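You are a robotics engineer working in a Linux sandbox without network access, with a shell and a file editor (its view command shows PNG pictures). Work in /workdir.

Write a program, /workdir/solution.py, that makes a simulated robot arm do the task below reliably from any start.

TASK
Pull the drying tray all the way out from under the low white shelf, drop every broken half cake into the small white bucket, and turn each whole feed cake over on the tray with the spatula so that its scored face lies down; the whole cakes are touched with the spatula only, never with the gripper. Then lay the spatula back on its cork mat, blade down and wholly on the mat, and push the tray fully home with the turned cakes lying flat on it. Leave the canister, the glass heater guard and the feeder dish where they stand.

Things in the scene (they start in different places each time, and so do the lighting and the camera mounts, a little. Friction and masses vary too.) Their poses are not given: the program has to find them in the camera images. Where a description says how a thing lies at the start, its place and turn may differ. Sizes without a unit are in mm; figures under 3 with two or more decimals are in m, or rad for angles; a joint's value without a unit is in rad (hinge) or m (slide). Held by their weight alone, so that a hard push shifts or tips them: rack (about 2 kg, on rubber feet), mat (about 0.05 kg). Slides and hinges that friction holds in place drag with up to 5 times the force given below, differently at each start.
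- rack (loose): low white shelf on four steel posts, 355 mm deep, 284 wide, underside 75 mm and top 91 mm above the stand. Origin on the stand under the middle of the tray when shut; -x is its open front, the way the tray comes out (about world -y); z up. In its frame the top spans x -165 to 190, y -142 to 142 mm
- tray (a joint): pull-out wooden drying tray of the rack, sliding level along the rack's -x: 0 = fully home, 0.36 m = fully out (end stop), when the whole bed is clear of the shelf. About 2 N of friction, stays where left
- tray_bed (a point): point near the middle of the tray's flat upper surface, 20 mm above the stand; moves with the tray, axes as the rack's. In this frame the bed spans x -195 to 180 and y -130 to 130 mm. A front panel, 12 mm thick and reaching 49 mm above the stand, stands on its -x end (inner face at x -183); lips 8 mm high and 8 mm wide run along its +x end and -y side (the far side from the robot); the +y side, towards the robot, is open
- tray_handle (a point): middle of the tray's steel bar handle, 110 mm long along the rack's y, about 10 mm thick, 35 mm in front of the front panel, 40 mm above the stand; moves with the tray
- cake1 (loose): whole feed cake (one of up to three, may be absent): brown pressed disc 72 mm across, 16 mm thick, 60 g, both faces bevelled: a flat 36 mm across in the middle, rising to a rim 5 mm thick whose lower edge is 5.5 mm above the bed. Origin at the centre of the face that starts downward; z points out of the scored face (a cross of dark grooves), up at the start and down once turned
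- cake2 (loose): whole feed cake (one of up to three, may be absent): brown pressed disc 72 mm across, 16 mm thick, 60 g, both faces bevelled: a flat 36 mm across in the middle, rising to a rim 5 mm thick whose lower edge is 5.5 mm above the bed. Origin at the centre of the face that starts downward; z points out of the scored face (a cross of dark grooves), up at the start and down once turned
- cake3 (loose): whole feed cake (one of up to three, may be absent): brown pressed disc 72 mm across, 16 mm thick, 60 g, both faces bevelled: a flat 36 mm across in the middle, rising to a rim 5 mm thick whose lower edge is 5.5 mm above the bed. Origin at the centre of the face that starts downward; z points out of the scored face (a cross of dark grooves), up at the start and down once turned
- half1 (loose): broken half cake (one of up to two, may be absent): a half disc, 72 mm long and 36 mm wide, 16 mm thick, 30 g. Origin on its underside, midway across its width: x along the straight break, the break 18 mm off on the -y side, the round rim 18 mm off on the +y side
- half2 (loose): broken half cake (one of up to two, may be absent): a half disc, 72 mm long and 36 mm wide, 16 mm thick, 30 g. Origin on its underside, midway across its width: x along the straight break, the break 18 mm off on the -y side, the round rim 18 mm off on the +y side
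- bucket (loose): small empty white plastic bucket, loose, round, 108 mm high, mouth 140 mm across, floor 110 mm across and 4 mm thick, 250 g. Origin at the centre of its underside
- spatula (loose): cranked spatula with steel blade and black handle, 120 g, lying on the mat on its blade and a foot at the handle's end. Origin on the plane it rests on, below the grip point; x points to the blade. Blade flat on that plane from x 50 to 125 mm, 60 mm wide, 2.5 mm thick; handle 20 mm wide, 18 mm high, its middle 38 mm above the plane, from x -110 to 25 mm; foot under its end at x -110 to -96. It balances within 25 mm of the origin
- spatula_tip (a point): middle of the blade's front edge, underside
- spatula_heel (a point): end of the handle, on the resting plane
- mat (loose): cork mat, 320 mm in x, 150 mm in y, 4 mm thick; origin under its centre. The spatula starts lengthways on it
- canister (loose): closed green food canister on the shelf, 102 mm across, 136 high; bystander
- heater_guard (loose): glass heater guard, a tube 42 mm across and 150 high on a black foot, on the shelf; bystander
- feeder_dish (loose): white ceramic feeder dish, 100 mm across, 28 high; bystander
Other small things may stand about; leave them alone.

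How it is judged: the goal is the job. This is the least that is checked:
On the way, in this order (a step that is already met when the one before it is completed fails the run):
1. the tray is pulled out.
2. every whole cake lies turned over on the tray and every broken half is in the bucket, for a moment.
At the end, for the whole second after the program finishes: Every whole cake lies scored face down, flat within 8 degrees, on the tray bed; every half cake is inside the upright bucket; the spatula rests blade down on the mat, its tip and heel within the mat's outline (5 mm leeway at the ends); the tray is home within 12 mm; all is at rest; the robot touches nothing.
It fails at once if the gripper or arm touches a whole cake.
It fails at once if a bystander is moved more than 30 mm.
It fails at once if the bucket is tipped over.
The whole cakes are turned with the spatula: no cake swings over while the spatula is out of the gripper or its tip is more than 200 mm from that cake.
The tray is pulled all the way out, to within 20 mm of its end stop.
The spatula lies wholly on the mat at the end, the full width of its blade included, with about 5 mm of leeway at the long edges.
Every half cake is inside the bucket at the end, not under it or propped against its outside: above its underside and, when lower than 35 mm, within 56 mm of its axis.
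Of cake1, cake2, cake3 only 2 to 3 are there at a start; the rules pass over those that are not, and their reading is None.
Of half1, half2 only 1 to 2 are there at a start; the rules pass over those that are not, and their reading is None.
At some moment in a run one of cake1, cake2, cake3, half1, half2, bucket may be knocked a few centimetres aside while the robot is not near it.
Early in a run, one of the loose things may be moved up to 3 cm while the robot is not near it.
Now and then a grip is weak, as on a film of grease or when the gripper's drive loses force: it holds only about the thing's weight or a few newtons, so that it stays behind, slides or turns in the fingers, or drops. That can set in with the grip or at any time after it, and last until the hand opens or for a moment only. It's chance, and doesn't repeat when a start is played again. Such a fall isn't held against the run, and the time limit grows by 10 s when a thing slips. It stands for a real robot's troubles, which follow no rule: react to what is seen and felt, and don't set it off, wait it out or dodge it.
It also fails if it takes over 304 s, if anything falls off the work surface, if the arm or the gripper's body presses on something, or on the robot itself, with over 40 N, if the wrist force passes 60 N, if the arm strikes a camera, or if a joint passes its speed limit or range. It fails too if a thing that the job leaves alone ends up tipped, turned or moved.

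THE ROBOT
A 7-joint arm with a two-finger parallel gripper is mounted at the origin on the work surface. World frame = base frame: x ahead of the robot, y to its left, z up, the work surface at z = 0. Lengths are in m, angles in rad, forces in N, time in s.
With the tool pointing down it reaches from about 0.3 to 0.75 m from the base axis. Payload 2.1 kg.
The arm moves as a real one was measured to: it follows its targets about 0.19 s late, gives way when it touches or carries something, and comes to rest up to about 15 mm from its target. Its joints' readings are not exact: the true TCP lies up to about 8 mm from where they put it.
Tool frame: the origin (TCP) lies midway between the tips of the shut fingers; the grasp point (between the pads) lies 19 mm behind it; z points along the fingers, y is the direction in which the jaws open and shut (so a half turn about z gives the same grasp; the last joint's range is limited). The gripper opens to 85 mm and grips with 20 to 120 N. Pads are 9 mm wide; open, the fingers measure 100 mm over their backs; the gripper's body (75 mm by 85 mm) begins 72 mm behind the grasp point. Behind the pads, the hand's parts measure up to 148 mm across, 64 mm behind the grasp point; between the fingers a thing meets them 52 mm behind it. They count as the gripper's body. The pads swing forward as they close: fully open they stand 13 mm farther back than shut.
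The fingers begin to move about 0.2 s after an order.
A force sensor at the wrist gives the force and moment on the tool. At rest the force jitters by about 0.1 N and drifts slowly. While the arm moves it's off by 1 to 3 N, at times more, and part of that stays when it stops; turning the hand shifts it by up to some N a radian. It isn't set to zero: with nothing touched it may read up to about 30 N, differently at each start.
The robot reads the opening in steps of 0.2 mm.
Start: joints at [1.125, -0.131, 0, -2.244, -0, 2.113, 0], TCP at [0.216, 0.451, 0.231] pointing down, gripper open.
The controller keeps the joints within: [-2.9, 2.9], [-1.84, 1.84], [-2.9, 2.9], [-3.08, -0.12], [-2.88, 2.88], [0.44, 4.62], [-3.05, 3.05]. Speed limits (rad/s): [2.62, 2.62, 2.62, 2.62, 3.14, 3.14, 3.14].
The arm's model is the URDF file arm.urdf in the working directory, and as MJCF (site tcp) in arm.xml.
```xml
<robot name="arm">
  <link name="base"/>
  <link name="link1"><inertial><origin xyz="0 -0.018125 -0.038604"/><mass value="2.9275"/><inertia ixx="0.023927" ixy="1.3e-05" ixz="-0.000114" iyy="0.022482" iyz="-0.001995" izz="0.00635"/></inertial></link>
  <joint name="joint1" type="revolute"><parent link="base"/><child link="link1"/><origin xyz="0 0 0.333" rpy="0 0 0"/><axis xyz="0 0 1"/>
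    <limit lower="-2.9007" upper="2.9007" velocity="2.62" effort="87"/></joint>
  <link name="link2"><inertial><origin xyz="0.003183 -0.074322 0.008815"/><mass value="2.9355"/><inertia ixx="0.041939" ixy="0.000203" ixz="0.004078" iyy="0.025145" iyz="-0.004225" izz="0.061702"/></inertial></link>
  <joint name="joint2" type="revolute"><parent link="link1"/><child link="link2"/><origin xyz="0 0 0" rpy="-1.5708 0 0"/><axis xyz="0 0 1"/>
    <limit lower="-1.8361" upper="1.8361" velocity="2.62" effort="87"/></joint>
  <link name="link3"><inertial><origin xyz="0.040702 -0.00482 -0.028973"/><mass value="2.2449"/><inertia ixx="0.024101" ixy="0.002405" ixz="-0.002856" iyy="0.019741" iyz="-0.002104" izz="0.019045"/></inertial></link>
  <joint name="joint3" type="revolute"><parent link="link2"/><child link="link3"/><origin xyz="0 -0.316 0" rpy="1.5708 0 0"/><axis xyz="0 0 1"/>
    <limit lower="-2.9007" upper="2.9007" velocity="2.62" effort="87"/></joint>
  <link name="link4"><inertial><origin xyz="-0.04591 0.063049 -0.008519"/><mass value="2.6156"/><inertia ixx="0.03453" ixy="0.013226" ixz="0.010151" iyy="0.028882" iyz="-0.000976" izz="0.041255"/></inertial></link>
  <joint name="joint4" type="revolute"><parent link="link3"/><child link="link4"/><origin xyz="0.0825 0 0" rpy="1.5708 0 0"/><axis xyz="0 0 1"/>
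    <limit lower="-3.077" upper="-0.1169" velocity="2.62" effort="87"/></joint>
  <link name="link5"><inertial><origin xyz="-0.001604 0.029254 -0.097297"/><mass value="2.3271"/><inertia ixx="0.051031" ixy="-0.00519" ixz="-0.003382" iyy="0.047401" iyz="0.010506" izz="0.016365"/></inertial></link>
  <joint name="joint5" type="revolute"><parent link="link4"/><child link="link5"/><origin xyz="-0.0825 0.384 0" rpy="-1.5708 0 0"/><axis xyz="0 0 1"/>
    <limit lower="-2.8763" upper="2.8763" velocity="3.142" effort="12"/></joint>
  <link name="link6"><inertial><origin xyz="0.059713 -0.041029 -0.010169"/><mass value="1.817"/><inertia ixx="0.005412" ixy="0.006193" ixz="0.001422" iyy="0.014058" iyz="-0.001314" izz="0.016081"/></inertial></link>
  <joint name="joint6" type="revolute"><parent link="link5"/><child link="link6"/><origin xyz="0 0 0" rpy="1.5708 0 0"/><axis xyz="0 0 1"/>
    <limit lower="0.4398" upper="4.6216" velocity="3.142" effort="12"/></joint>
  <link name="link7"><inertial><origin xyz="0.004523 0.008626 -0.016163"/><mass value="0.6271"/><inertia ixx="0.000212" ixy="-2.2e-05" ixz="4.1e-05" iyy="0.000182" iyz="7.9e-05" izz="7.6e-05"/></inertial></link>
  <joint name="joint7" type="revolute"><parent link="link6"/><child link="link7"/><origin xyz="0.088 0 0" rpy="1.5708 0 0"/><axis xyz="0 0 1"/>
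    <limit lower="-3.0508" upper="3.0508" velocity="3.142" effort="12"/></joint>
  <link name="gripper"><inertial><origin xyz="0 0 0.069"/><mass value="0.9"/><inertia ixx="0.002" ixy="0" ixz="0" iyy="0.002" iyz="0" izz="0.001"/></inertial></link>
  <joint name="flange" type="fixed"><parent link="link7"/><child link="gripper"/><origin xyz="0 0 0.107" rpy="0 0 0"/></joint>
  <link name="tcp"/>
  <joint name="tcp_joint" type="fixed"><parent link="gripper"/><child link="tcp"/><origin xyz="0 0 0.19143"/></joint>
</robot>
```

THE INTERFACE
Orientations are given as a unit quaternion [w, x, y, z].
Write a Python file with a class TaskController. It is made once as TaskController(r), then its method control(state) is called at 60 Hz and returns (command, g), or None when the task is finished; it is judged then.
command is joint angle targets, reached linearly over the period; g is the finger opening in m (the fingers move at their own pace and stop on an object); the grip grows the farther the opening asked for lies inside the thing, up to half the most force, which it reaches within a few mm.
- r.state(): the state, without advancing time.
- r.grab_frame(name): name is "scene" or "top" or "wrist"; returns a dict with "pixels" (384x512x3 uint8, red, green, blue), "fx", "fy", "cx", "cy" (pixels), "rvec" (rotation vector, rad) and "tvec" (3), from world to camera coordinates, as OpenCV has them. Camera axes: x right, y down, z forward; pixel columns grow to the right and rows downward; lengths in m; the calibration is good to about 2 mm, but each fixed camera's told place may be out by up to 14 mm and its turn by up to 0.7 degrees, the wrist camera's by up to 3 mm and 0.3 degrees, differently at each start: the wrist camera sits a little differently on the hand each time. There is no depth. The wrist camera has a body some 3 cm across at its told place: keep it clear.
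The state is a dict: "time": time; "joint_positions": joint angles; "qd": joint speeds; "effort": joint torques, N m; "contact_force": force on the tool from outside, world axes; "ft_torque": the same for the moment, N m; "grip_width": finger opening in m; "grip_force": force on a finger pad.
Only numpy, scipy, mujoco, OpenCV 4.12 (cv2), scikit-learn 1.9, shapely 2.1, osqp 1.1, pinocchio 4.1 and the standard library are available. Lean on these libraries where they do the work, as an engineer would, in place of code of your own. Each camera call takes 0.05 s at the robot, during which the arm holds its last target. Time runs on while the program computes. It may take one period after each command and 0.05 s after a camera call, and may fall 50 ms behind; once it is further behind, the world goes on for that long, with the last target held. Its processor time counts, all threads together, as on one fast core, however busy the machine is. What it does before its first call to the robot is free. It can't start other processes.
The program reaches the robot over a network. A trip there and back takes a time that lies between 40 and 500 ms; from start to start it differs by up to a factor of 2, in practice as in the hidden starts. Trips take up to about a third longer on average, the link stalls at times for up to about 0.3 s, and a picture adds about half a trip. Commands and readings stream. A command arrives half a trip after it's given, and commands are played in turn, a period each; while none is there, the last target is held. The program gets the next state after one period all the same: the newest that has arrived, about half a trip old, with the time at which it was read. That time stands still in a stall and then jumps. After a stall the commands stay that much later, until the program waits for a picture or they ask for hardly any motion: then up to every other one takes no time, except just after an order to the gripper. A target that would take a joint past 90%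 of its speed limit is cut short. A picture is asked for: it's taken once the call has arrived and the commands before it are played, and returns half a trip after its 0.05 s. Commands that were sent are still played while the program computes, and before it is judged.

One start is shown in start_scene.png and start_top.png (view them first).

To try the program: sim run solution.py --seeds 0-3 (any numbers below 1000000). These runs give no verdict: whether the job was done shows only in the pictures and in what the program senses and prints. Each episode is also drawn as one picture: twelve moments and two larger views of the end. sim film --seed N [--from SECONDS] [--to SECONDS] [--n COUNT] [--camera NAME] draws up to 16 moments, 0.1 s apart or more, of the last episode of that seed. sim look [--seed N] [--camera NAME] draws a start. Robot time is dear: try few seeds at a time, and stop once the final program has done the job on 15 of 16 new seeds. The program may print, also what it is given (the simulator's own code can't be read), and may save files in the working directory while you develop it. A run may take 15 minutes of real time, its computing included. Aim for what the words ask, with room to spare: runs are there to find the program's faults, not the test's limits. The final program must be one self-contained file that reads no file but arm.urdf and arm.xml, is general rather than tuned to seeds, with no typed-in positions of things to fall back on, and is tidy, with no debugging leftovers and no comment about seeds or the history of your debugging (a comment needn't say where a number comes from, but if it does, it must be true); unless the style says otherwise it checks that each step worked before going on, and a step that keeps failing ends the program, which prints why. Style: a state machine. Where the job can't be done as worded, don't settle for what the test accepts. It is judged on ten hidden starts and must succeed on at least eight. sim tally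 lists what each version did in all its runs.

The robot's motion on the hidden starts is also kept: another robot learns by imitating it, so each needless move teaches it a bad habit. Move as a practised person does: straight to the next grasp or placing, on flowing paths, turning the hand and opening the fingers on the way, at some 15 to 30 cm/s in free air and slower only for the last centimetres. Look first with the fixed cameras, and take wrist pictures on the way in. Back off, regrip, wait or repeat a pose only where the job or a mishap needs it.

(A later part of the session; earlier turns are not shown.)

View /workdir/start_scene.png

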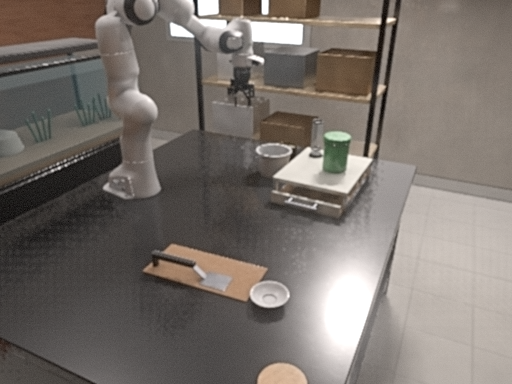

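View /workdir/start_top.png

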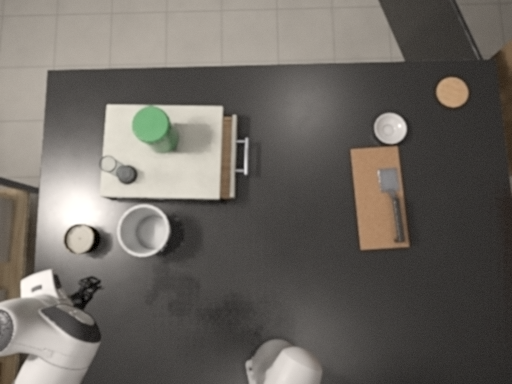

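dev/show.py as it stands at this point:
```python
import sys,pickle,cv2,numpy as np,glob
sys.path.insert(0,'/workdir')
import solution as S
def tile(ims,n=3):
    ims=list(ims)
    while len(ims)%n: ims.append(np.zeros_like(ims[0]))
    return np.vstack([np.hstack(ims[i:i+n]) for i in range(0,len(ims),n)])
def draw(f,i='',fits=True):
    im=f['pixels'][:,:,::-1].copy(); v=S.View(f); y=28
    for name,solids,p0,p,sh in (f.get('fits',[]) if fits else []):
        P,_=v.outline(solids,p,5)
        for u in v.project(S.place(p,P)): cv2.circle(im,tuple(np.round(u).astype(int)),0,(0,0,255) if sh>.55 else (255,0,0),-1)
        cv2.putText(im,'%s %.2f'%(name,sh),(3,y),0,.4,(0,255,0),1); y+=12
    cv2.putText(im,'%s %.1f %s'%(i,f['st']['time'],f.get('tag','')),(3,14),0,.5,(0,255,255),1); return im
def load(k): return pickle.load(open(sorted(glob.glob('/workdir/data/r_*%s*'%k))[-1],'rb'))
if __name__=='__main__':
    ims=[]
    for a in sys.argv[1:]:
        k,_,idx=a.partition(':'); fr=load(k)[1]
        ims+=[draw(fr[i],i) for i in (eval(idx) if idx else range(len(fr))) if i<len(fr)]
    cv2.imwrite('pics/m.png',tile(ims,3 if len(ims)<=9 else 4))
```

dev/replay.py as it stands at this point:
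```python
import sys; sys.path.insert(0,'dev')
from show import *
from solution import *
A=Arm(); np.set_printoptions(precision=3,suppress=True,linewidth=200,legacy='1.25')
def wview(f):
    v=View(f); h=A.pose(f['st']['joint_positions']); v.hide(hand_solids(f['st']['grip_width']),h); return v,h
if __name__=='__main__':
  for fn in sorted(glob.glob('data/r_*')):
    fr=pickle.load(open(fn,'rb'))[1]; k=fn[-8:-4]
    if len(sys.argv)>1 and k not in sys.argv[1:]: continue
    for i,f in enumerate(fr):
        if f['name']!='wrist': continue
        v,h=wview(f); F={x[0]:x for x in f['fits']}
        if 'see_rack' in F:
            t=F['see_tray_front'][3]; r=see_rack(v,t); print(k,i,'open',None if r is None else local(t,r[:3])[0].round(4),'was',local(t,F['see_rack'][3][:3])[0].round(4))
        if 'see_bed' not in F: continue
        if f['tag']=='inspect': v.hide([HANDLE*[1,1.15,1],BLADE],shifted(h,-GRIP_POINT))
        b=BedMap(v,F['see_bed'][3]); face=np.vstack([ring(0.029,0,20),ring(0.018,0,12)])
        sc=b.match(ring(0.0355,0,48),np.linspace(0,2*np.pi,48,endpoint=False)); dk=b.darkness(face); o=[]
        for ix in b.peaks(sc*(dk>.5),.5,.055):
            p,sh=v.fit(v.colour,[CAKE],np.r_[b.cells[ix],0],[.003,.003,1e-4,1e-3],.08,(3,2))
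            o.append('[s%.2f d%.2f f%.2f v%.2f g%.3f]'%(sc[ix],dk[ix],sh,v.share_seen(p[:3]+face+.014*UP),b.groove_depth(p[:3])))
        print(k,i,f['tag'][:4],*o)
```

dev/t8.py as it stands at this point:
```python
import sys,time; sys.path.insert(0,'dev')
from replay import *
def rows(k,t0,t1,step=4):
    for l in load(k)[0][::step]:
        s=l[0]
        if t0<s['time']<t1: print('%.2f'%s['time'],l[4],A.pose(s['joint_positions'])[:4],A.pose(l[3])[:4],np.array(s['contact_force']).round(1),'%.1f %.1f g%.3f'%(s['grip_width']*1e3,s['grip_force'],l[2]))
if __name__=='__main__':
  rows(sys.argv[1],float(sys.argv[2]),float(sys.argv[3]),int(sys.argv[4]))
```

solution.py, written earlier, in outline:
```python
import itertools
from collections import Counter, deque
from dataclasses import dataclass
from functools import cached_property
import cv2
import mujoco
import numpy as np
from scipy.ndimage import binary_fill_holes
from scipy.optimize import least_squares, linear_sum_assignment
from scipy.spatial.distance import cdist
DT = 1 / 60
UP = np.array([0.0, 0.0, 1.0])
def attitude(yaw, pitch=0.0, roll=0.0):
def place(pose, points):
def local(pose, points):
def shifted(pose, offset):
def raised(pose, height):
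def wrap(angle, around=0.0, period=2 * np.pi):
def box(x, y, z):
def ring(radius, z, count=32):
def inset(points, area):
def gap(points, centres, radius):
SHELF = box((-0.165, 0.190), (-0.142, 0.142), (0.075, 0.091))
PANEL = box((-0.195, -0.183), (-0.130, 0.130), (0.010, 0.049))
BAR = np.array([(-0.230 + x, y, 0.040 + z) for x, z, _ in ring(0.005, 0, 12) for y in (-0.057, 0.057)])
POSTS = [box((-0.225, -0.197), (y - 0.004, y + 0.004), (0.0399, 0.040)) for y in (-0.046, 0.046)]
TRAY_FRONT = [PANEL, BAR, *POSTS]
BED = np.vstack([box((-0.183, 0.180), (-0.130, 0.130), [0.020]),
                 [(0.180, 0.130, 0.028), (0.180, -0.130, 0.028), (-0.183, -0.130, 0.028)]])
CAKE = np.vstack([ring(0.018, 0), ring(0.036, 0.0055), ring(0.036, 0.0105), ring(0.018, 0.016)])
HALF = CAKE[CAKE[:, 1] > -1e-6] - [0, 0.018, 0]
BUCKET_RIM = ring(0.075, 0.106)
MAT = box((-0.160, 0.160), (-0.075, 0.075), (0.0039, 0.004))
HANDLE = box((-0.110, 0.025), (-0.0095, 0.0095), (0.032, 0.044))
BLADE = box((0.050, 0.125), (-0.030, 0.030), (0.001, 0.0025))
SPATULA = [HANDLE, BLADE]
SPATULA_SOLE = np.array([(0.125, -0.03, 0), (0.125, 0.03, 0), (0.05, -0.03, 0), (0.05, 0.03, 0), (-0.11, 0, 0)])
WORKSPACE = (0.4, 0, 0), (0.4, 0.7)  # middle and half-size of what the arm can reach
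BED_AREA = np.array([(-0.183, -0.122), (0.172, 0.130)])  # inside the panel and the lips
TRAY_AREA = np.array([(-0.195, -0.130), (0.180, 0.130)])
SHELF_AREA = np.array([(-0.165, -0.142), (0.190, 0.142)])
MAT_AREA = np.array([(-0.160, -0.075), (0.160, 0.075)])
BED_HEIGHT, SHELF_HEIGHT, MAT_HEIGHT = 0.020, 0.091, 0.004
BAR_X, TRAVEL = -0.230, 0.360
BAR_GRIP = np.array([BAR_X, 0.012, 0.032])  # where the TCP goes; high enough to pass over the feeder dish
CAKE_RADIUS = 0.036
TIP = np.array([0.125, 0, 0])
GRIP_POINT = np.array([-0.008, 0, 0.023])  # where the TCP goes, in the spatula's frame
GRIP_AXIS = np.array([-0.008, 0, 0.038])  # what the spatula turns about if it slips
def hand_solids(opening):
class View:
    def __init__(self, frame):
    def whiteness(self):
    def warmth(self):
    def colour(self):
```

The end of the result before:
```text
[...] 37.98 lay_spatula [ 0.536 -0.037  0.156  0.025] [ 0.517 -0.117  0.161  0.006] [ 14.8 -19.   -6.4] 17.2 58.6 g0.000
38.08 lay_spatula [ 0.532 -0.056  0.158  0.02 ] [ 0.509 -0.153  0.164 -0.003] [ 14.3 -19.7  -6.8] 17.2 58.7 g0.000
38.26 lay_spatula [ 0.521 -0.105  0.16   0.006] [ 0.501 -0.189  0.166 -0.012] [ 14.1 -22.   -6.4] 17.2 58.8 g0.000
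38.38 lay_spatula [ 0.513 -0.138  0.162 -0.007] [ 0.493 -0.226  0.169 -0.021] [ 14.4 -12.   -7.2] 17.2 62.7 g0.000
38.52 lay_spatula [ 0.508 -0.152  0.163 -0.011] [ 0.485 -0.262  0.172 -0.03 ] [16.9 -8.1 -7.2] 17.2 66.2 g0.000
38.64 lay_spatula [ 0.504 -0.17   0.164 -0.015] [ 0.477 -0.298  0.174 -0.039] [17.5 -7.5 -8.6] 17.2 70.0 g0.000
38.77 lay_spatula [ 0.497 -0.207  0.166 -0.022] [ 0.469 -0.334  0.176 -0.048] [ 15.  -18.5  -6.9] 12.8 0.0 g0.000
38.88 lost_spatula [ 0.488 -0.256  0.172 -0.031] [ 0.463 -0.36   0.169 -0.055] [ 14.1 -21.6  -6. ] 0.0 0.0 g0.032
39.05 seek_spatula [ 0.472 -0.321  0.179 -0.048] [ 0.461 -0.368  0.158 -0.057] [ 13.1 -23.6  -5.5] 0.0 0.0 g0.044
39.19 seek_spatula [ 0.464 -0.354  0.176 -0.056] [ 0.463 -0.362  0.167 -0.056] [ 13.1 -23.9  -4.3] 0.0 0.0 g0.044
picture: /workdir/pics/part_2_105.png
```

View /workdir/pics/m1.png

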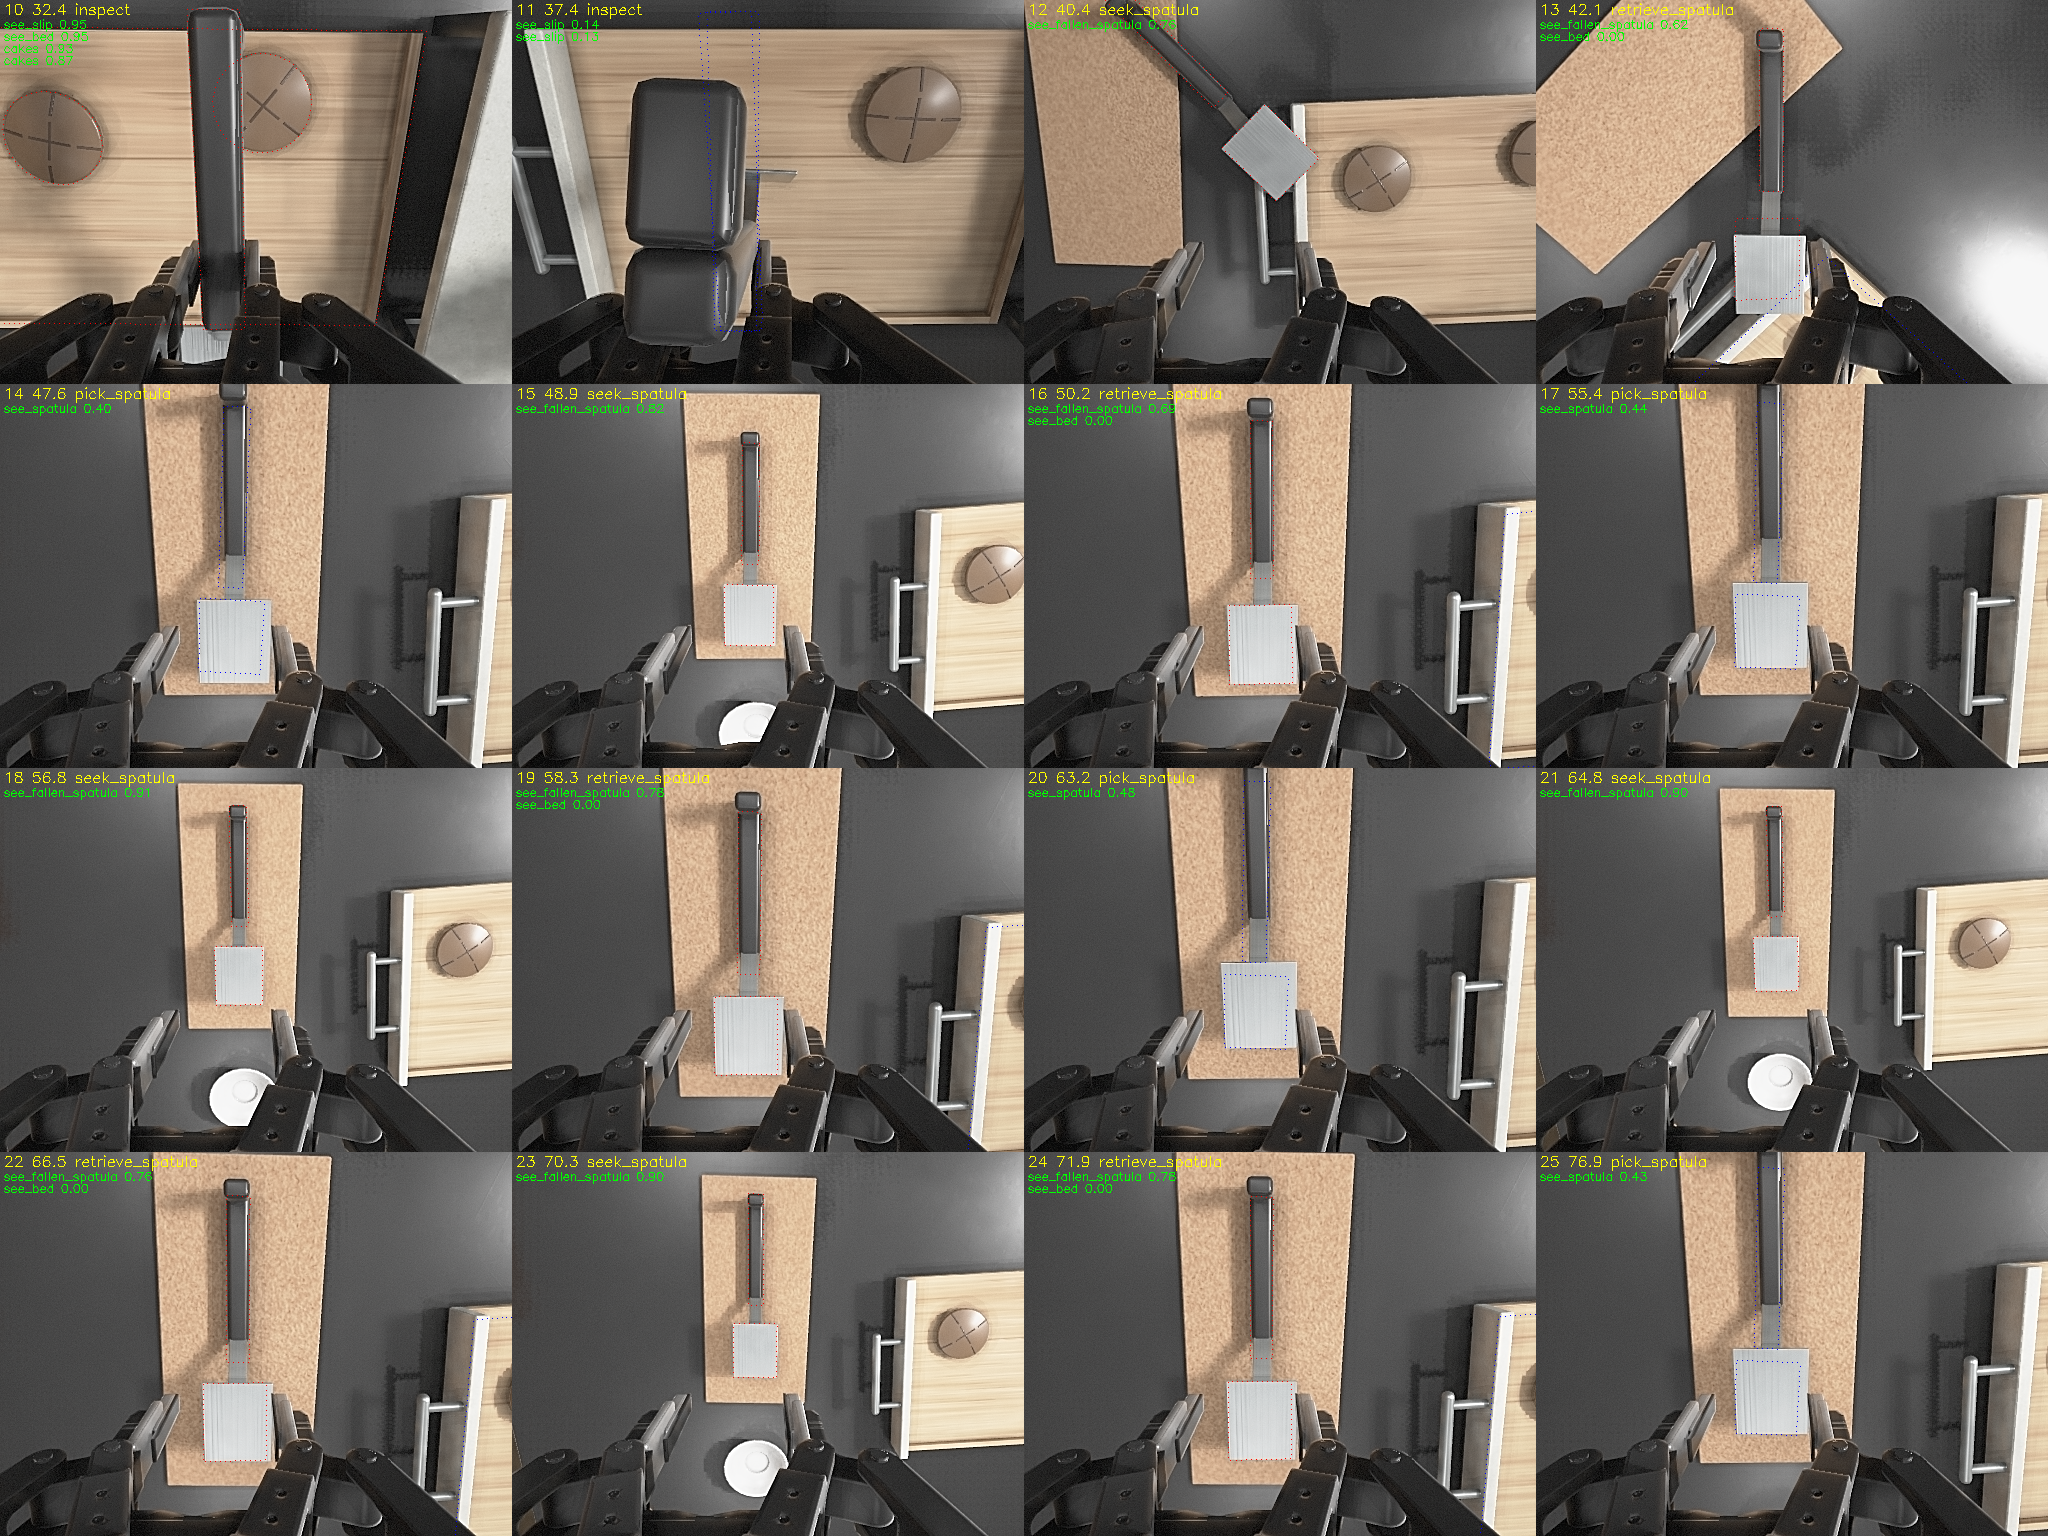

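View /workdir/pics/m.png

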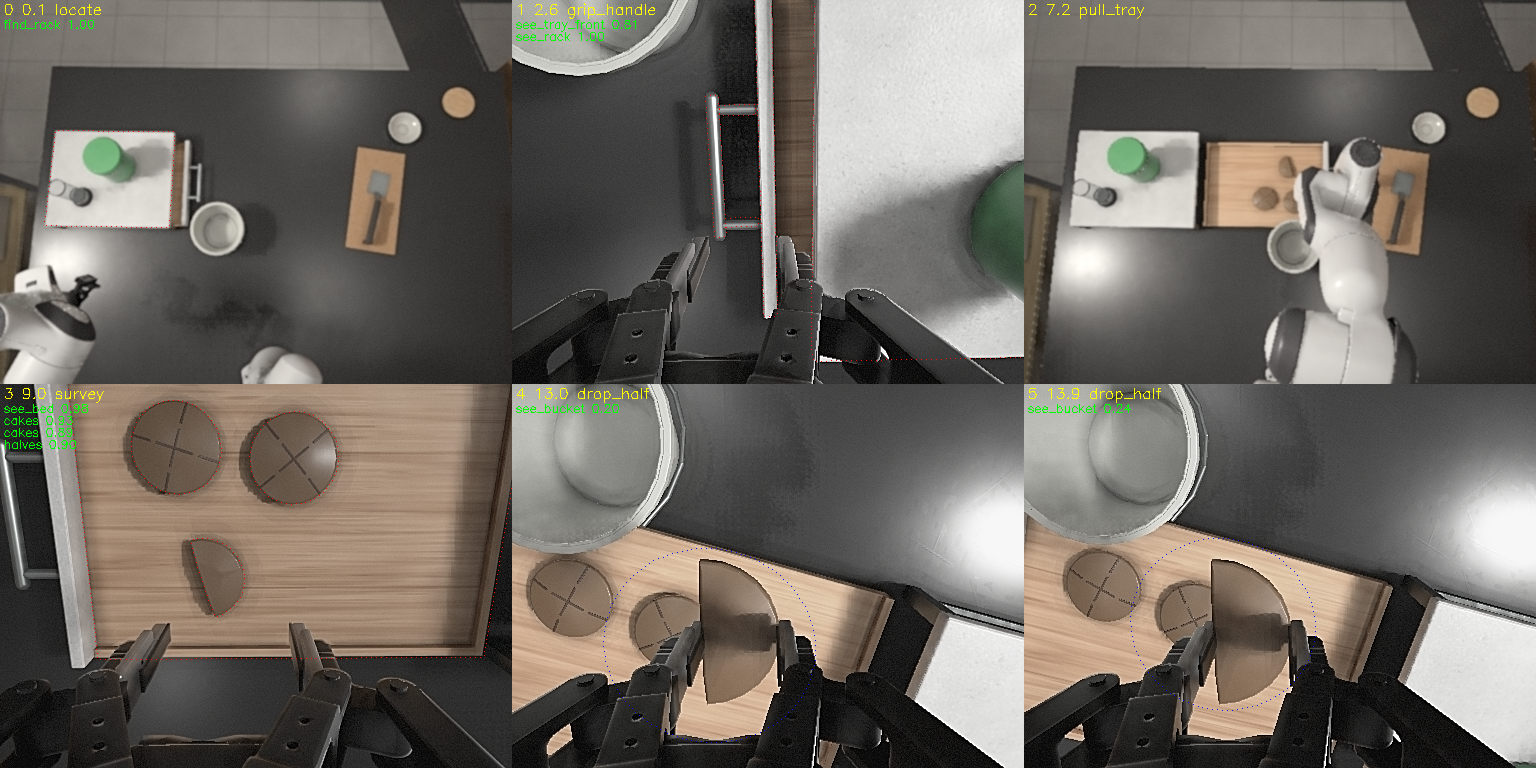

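```bash
cd /workdir && sim look --help | head -20; time sim look --seed 200 --camera top; sim film --seed 101 --from 33.6 --to 36.6 --n 12
```

```text
usage: sim look [-h] [--seed SEED] [--camera CAMERA]

options:
  -h, --help       show this help message and exit
  --seed SEED
  --camera CAMERA
picture: /workdir/pics/look_9.png
picture: /workdir/pics/part_3_101.png

real	0m1.996s
user	0m0.037s
sys	0m0.000s
```

```bash
cd /workdir && mkdir -p looks && for s in $(seq 200 271); do p=$(sim look --seed $s --camera top | awk '{print $2}'); mv $p looks/$s.png; done; python - <<'E'
import cv2,numpy as np,sys
sys.path.insert(0,'dev'); from show import tile
print(cv2.imread('looks/200.png').shape)
for n,a in enumerate((200,236)):
    ims=[]
    for s in range(a,a+36):
        im=cv2.resize(cv2.imread('looks/%d.png'%s),(512,384))[50:340]; im=cv2.resize(im,(330,187),interpolation=cv2.INTER_AREA); cv2.putText(im,str(s),(3,14),0,.5,(0,255,255),1); ims.append(im)
    cv2.imwrite('pics/l%d.png'%n,tile(ims,6))
E
```

View /workdir/pics/part_3_101.png

View /workdir/pics/l0.png

View /workdir/pics/l1.png

```text
(384, 512, 3)
```

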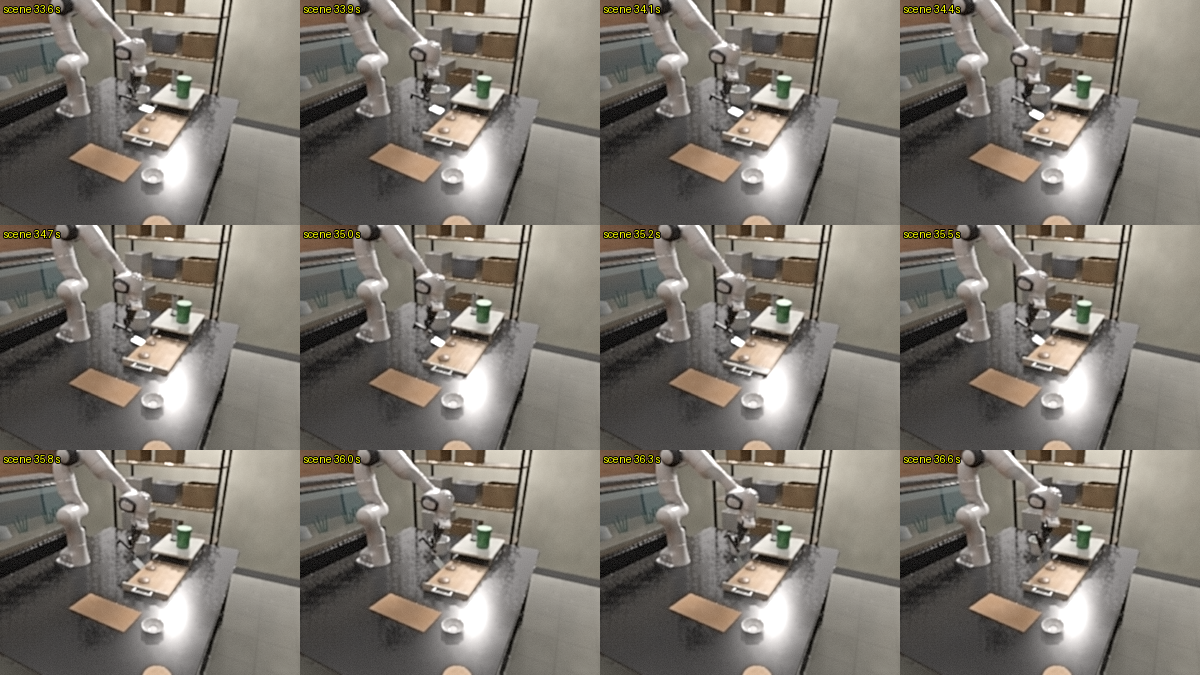

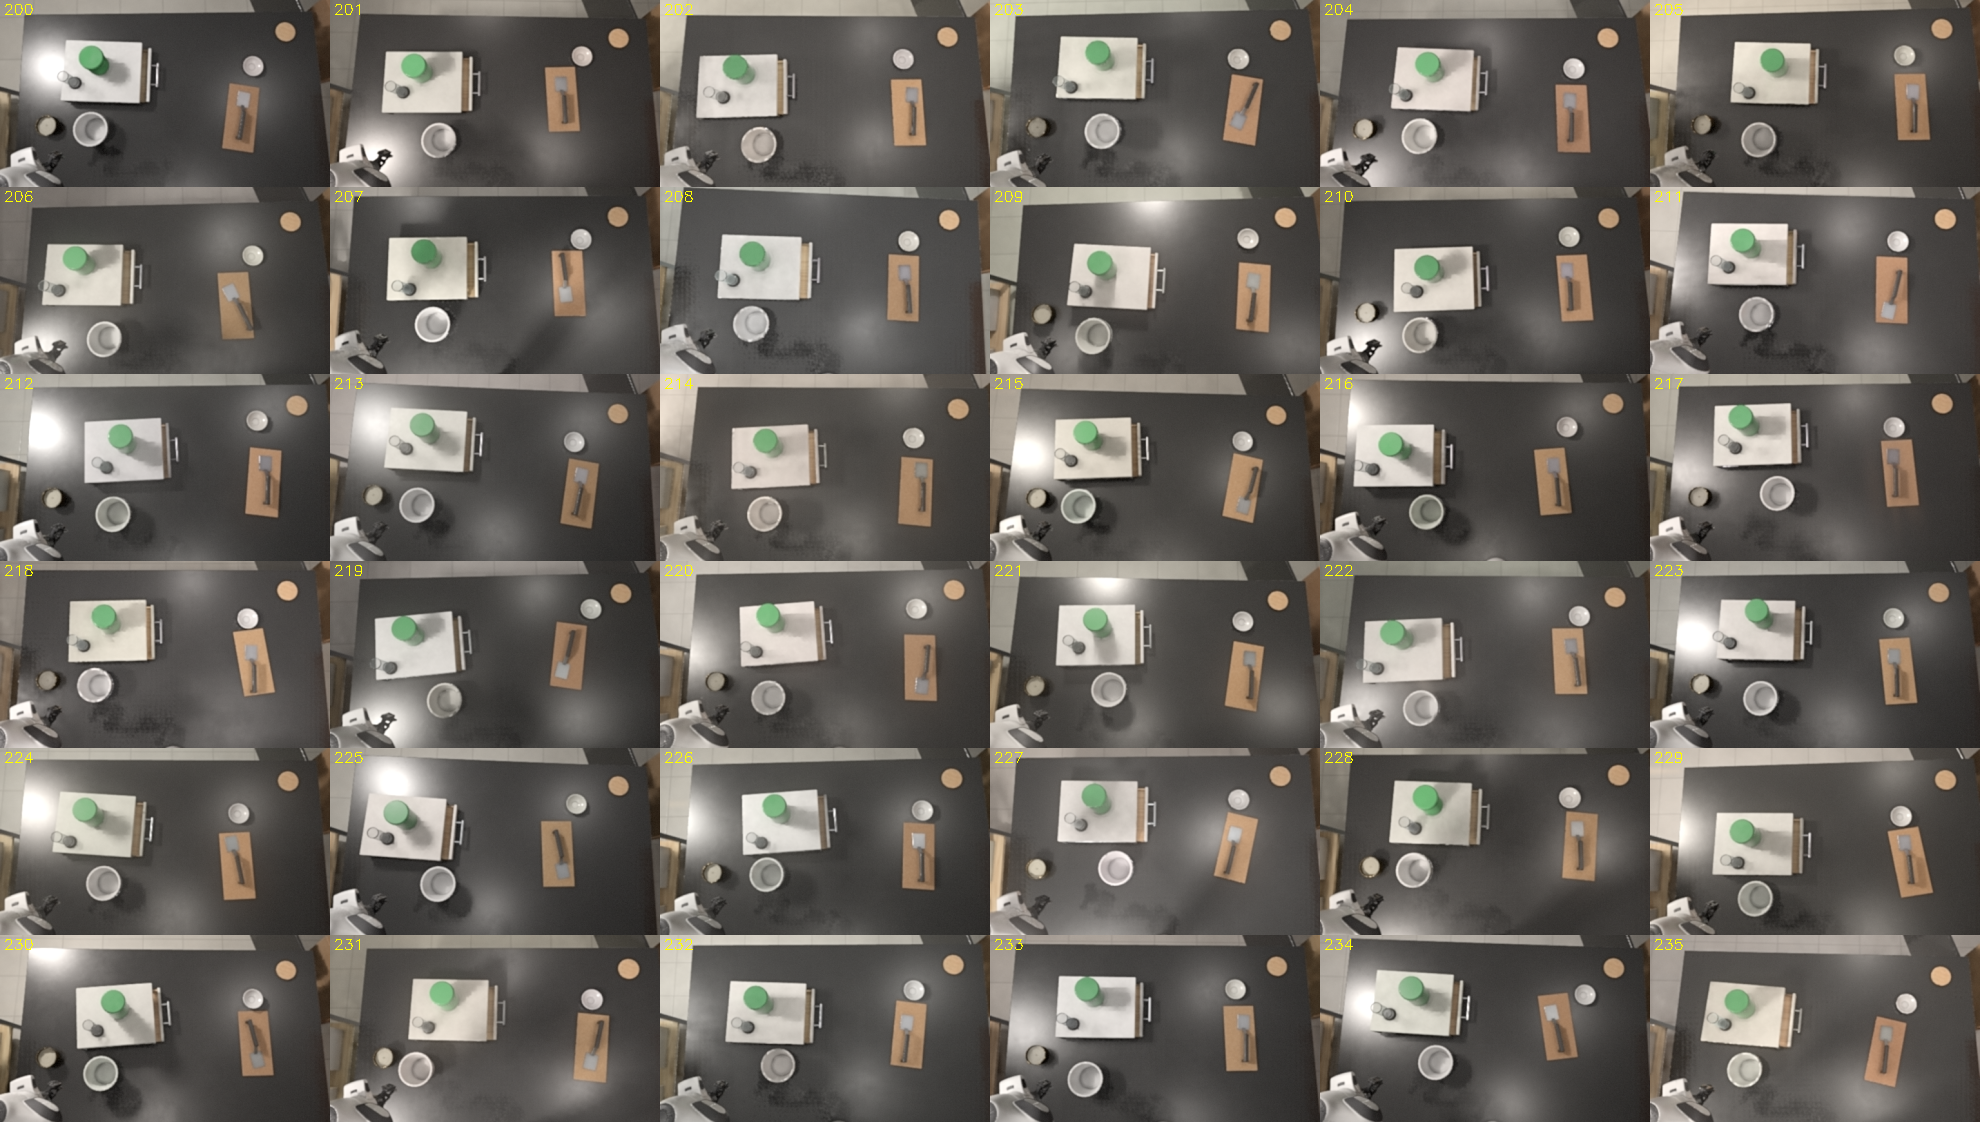

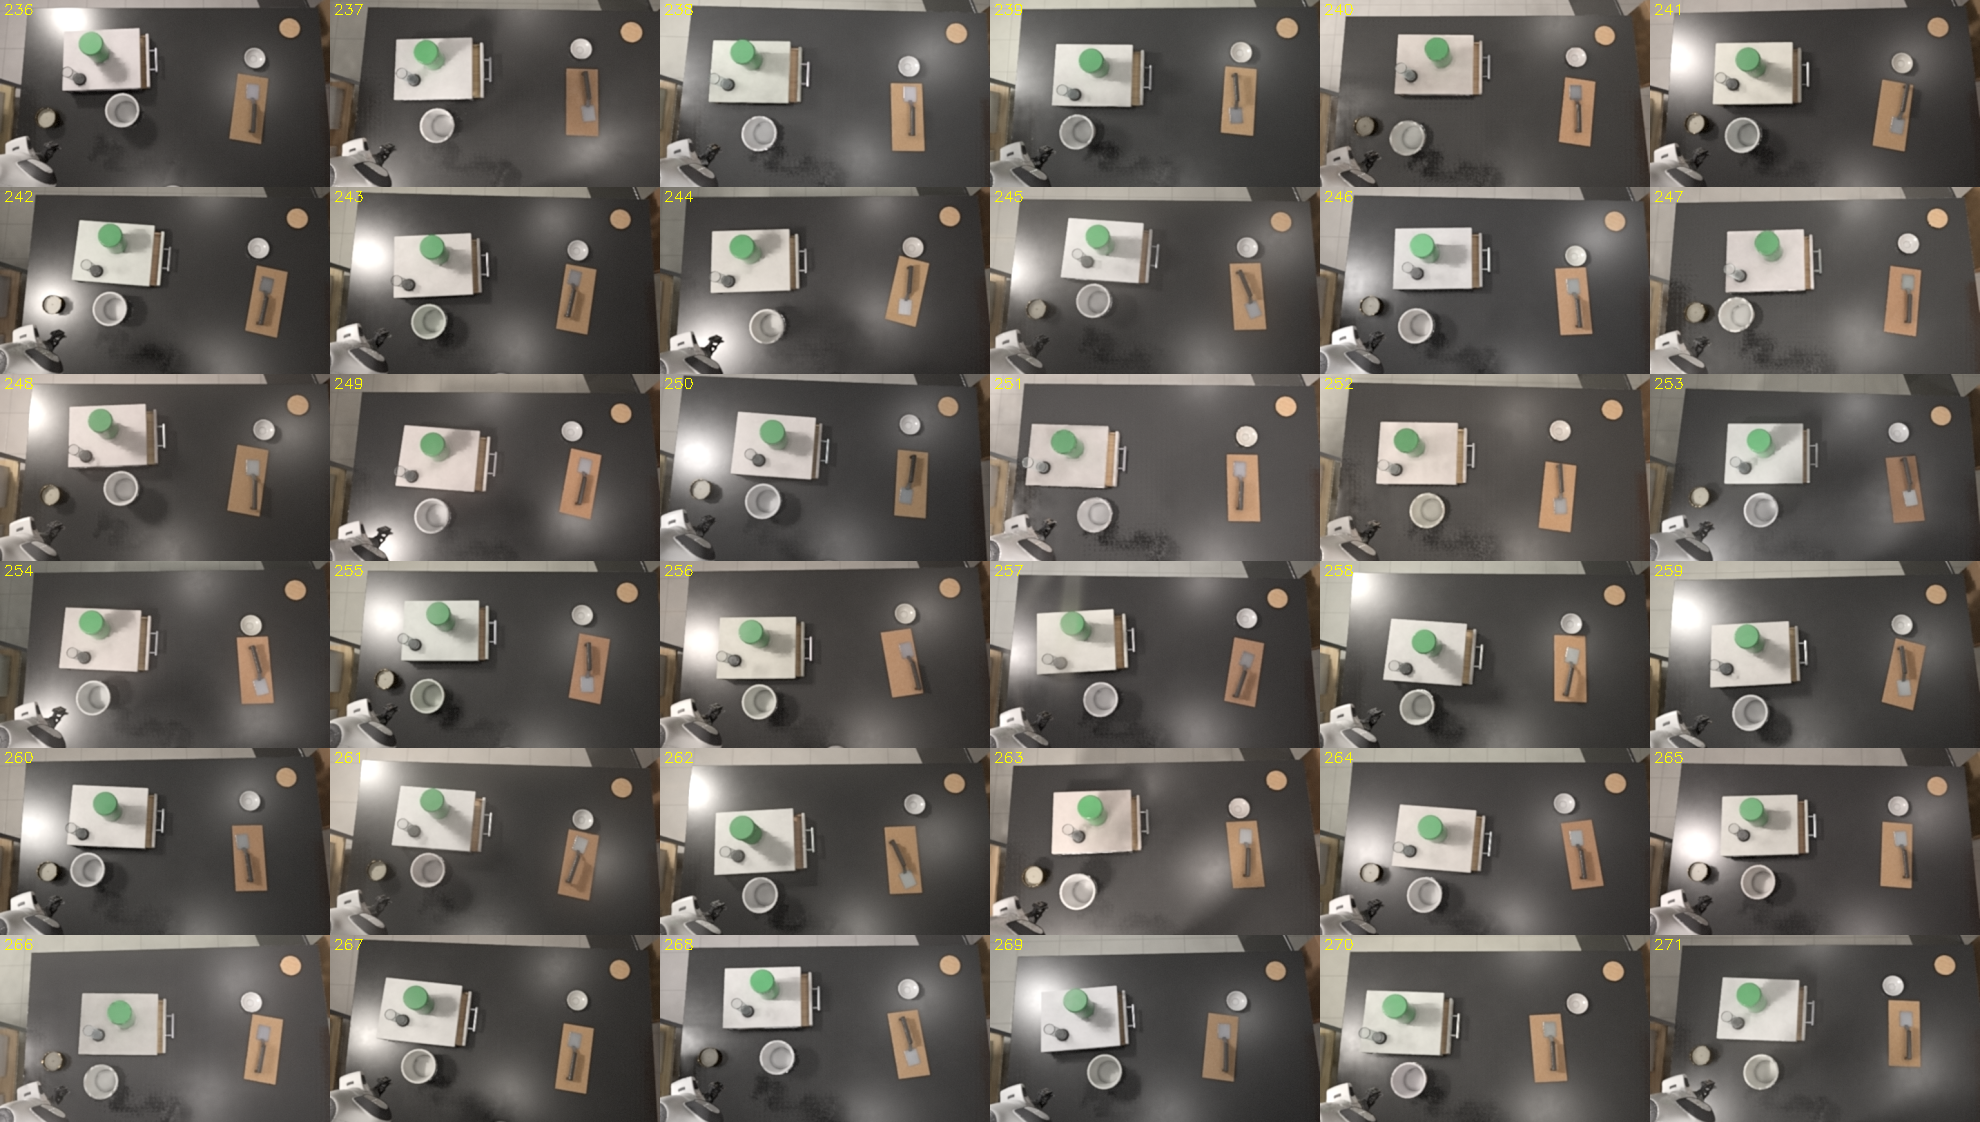

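```bash
cd /workdir && cat > dev/t12.py <<'E'
import sys,time; sys.path.insert(0,'dev')
from replay import *
import solution as S
f0=dict(load('4757')[1][0]); ims=[]; rows=[]
for fn in sorted(glob.glob('looks/*.png')):
    f=dict(f0); f['pixels']=cv2.imread(fn)[:,:,::-1].copy(); v=View(f); r=find_rack(v); m=find_mat(v); b=find_bucket(v); s=None if m is None else find_spatula(v,m)
    if any(x is None for x in (r,m,b,s)): print(fn,'MISSING',r,m,b,s); continue
    rows.append(np.r_[int(fn[6:-4]),r[:2],r[3]-np.pi/2,local(r,b[:3])[:2],local(r,m[:3])[:2]+[.36,0],local(m,s[:3])[:2],wrap(s[3]-m[3],0,np.pi),local(r,s[:3])[0]+.36])
    f['fits']=[('',[SHELF],0,r,1),('',[MAT],0,m,1),('',SPATULA,0,s,1),('',[BUCKET_RIM],0,b,1)]; 
    im=f['pixels'][:,:,::-1].copy()
    for P in (place(s,[TIP]),): cv2.circle(im,tuple(v.project(P)[0].astype(int)),3,(0,0,255),-1)
    u=v.project(m[:3]).astype(int); ims.append(im[u[1]-65:u[1]+65,u[0]-50:u[0]+50])
R=np.array(rows); print('seed rack xy yaw | bucket local | mat local(out) | spat in mat xy yaw | spat x'); print(R.min(0)); print(R.max(0)); print(R[np.argsort(R[:,4])[:6]]); print(R[np.argsort(-R[:,-1])[:6]]); print(R[np.argsort(-R[:,1])[:3]])
cv2.imwrite('pics/m.png',tile(ims,18))
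for fn in sorted(glob.glob('data/r_*'))[4:]:
    log=pickle.load(open(fn,'rb'))[0]; o=[]
    for tag,g in itertools.groupby(log,lambda l:l[4]):
        g=list(g)
        if tag!='flip': continue
        F=np.array([l[0]['contact_force'] for l in g]); e=np.zeros(3); mx=np.zeros(3)
        for x in F: e+=.2*(x-F[0]-e); mx=np.maximum(mx,[np.linalg.norm(e),-e[0],-e[2]])
        o.append(mx.round(1))
    print(fn[-8:-4],*o)
E
python dev/t12.py
```

View /workdir/pics/m.png

```text
seed rack xy yaw | bucket local | mat local(out) | spat in mat xy yaw | spat x
[200.      0.484   0.219  -0.104  -0.169   0.232  -0.448   0.008  -0.044  -0.034  -0.262  -0.428]
[271.      0.649   0.443   0.106   0.136   0.331  -0.258   0.24    0.039   0.034   0.314  -0.249]
[[225.      0.557   0.443  -0.067  -0.169   0.239  -0.344   0.059   0.005  -0.005   0.157  -0.348]
 [216.      0.547   0.443   0.017  -0.149   0.254  -0.361   0.114  -0.014  -0.005  -0.052  -0.367]
 [251.      0.546   0.428  -0.027  -0.133   0.26   -0.448   0.109   0.      0.02   -0.052  -0.428]
 [234.      0.61    0.363  -0.056  -0.119   0.259  -0.312   0.05   -0.019   0.015   0.052  -0.301]
 [219.      0.536   0.392   0.106  -0.107   0.253  -0.335   0.102   0.01    0.015  -0.105  -0.324]
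 [206.      0.522   0.404  -0.004  -0.102   0.282  -0.336   0.126  -0.024  -0.014   0.314  -0.351]]
[[210.      0.501   0.26    0.046   0.072   0.246  -0.284   0.052  -0.005   0.034  -0.052  -0.249]
 [227.      0.631   0.292   0.002  -0.075   0.256  -0.278   0.149  -0.034   0.019   0.     -0.251]
 [226.      0.586   0.229   0.08    0.087   0.236  -0.258   0.193  -0.015  -0.      0.     -0.256]
 [243.      0.562   0.313   0.059   0.029   0.247  -0.289   0.177   0.01    0.034  -0.105  -0.258]
 [207.      0.548   0.336   0.026  -0.021   0.248  -0.282   0.064   0.029   0.024   0.105  -0.259]
 [230.      0.555   0.259   0.087   0.078   0.254  -0.275   0.169   0.005   0.015   0.209  -0.261]]
[[236.      0.649   0.323   0.045  -0.084   0.235  -0.311   0.24   -0.005  -0.015   0.105  -0.324]
 [217.      0.644   0.317   0.053  -0.093   0.268  -0.31    0.193  -0.005   0.029  -0.052  -0.281]
 [248.      0.64    0.294   0.05   -0.047   0.243  -0.278   0.222  -0.024  -0.019   0.105  -0.291]]
5542 [3.2 1.1 0.5] [3.4 2.9 1.8] [ 4.3  2.  -0. ]
3283 [ 3.1  1.6 -0. ] [3.2 2.  1.1] [1.8 1.2 1. ] [1.5 1.3 1.2]
8219 [4.5 3.4 0.7] [3.8 2.4 1.2]
6950 [3.  0.9 1.4] [ 3.1  1.3 -0. ] [1.6 0.6 1.3]
7061
4825 [5.3 3.5 1.6] [3.2 2.2 1. ]
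6935
6905 [2.3 1.1 0.5]
7061
6905 [2.3 0.7 2. ] [2.4 1.3 0.5]
6935 [3.2 2.9 2. ] [2.7 0.1 0.6]
4825 [ 4.7  2.9 -0. ] [3.3 1.7 0.5] [2.7 1.1 0.4]
6935 [3.  1.8 0.4] [2.1 1.5 0.9]
5934 [2.  1.7 1.2] [1.9 0.4 1. ]
6235 [2.  1.9 1.5] [1.9 1.  0.6] [3.1 1.6 0.5]
5590 [1.4 1.2 0.8] [2.7 0.9 2.1]
6939 [ 7.7  4.  -0. ]
3655 [2.1 1.6 1.2]
2411
6939 [4.1 3.1 1. ] [2.8 0.1 0.5]
4757 [2.9 1.8 1.1] [2.5 0.8 0.9] [3.2 1.  1.7]
3655 [8.1 7.6 2.3]
```

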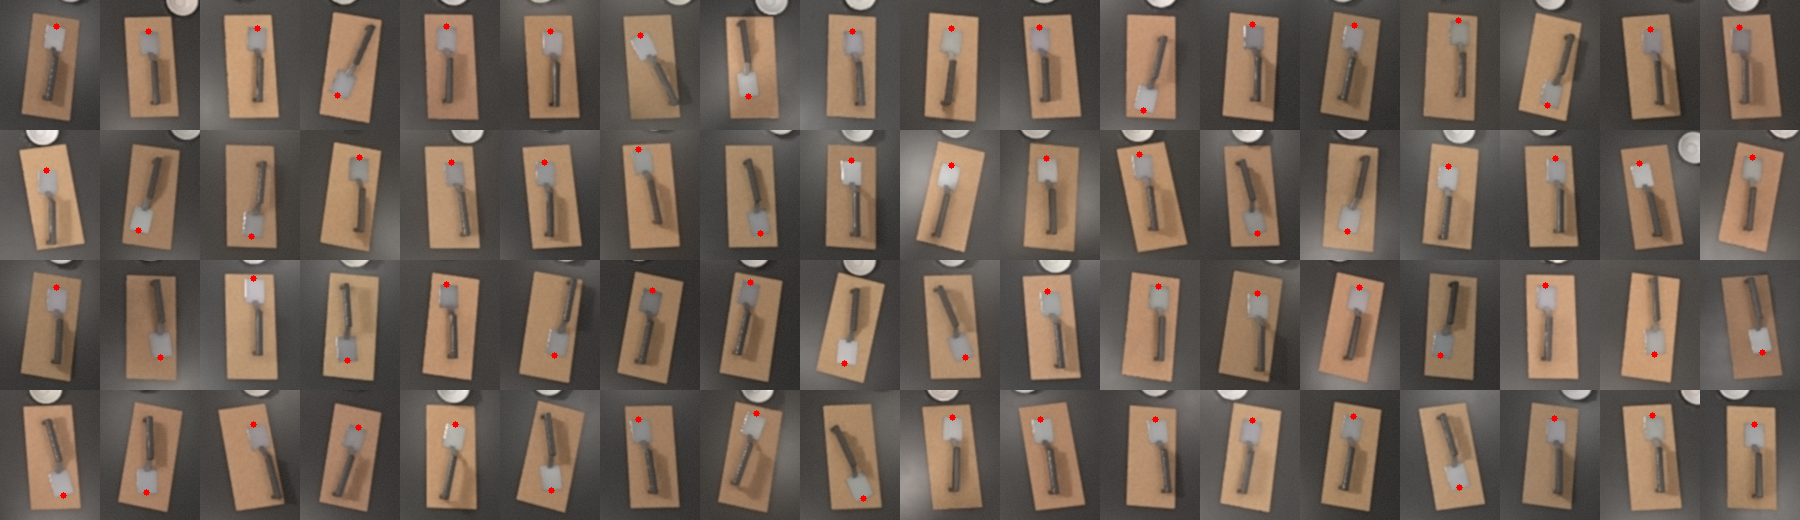

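```bash
cd /workdir && python dev/t8.py 3655 34.0 34.5 1 | cut -c1-11,68-; python - <<'E'
import sys; sys.path.insert(0,'dev')
from replay import *
for fn in sorted(glob.glob('data/r_*')):
    log=pickle.load(open(fn,'rb'))[0]; o=[]
    for tag,g in itertools.groupby(log,lambda l:l[4]):
        g=list(g)
        if tag not in('flip',) or len(g)<150: continue
        G=np.array([l[0]['grip_force'] for l in g]); F=np.array([l[0]['contact_force'] for l in g])[-140:]; e=np.zeros(3); mx=0
        for x in F: e+=.2*(x-F[0]-e); mx=max(mx,np.linalg.norm(e))
        o.append('%.1f..%.1f|%.1f'%(G.min(),G.max(),mx))
    G=[l[0]['grip_force'] for l in log if l[4]=='inspect']
    if o: print(fn[-8:-4],*o,'  insp %.1f..%.1f'%(min(G),max(G)))
E
```

```text
34.02 flip .8 -21.3  -6.5] 17.6 58.7 g0.000
34.05 flip .4 -21.5  -6.2] 17.6 58.5 g0.000
34.07 flip .6 -21.7  -6.5] 17.6 58.5 g0.000
34.08 flip .6 -21.9  -6.6] 18.7 31.2 g0.000
34.10 flip .3 -22.3  -7. ] 19.1 18.6 g0.000
34.12 flip .3 -21.9  -7.2] 19.4 13.7 g0.000
34.12 flip .5 -22.   -6.8] 19.6 10.4 g0.000
34.14 flip .6 -22.1  -6.9] 19.6 10.0 g0.000
34.16 flip .8 -21.9  -7.3] 17.6 49.3 g0.000
34.18 flip .6 -22.   -7. ] 17.4 63.6 g0.000
34.20 flip .3 -21.8  -7.3] 17.4 63.5 g0.000
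34.22 flip .  -21.6  -7.4] 17.4 63.6 g0.000
34.23 flip .9 -22.   -7.9] 17.4 63.6 g0.000
34.25 flip .8 -21.9  -7.7] 17.4 63.6 g0.000
34.27 flip .7 -21.8  -7.7] 17.4 63.6 g0.000
34.28 flip .5 -21.8  -7.4] 17.4 63.6 g0.000
34.30 flip .6 -21.5  -7.4] 17.4 63.6 g0.000
34.32 flip .8 -21.5  -7.5] 17.4 63.6 g0.000
34.34 flip .8 -21.7  -7.3] 17.4 63.6 g0.000
34.36 flip .  -21.7  -6.8] 17.4 63.6 g0.000
34.38 flip .  -21.7  -6.8] 17.4 63.6 g0.000
34.38 flip .  -21.7  -6.8] 17.4 63.6 g0.000
34.38 flip .  -21.7  -6.8] 17.4 63.6 g0.000
34.39 flip .9 -21.4  -7. ] 17.4 63.6 g0.000
34.41 flip .2 -21.5  -6.8] 17.4 63.6 g0.000
34.42 flip .  -21.3  -7.2] 17.4 63.6 g0.000
34.47 flip .1 -21.6  -7.2] 17.4 63.6 g0.000
34.48 flip .1 -21.4  -7.2] 17.4 63.6 g0.000
34.48 flip .1 -21.4  -7.2] 17.4 63.6 g0.000
5564 58.6..58.7|1.9 58.6..58.7|2.3 58.6..58.8|1.7   insp 58.6..58.8
6147 58.9..58.9|1.8 58.6..58.6|1.7 58.6..58.6|2.0   insp 58.6..58.9
3283 58.9..59.0|1.0 58.9..59.2|3.7 58.6..58.7|2.5 58.6..58.6|2.2 58.6..58.6|2.2 58.6..58.6|2.3 58.7..58.7|2.2   insp 58.6..59.0
5542 58.7..59.0|3.8 58.7..59.0|3.6 58.7..58.9|3.2   insp 58.7..58.8
3283 59.0..59.3|2.5 58.9..59.3|3.7 58.6..58.7|2.3 58.6..58.8|2.3   insp 58.6..59.1
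8219 58.6..58.9|3.6 58.6..58.9|2.8   insp 58.6..58.7
6950 58.6..58.9|3.3 58.6..58.9|1.5 58.6..58.9|2.5   insp 58.6..58.7
4825 59.0..59.6|5.1 58.5..58.9|3.3   insp 0.0..63.6
6905 58.6..58.9|1.7 58.6..58.9|2.7   insp 2.1..59.1
6935 58.6..58.8|2.6 58.6..58.8|2.5   insp 1.8..64.6
4825 58.6..58.9|2.7 58.7..59.0|3.4 58.7..58.9|2.0   insp 0.0..58.8
6935 58.8..59.1|2.5 60.2..60.5|2.3   insp 2.1..60.3
5934 58.6..58.9|2.4 58.7..58.9|2.7   insp 58.7..58.8
6235 58.6..58.8|1.9 60.4..60.6|1.4 60.3..60.6|1.6   insp 2.2..60.4
5590 58.9..59.2|1.4 58.8..59.0|2.1   insp 58.8..59.0
6939 63.5..64.0|6.5   insp 8.8..65.1
3655 58.6..58.8|2.6   insp 58.6..58.7
6939 58.7..59.1|3.6 58.7..58.9|2.7   insp 58.7..58.9
4757 58.9..59.2|2.3 58.7..59.0|2.4 58.7..58.9|2.4   insp 58.7..59.0
3655 10.0..64.1|8.2   insp 58.6..62.7
```

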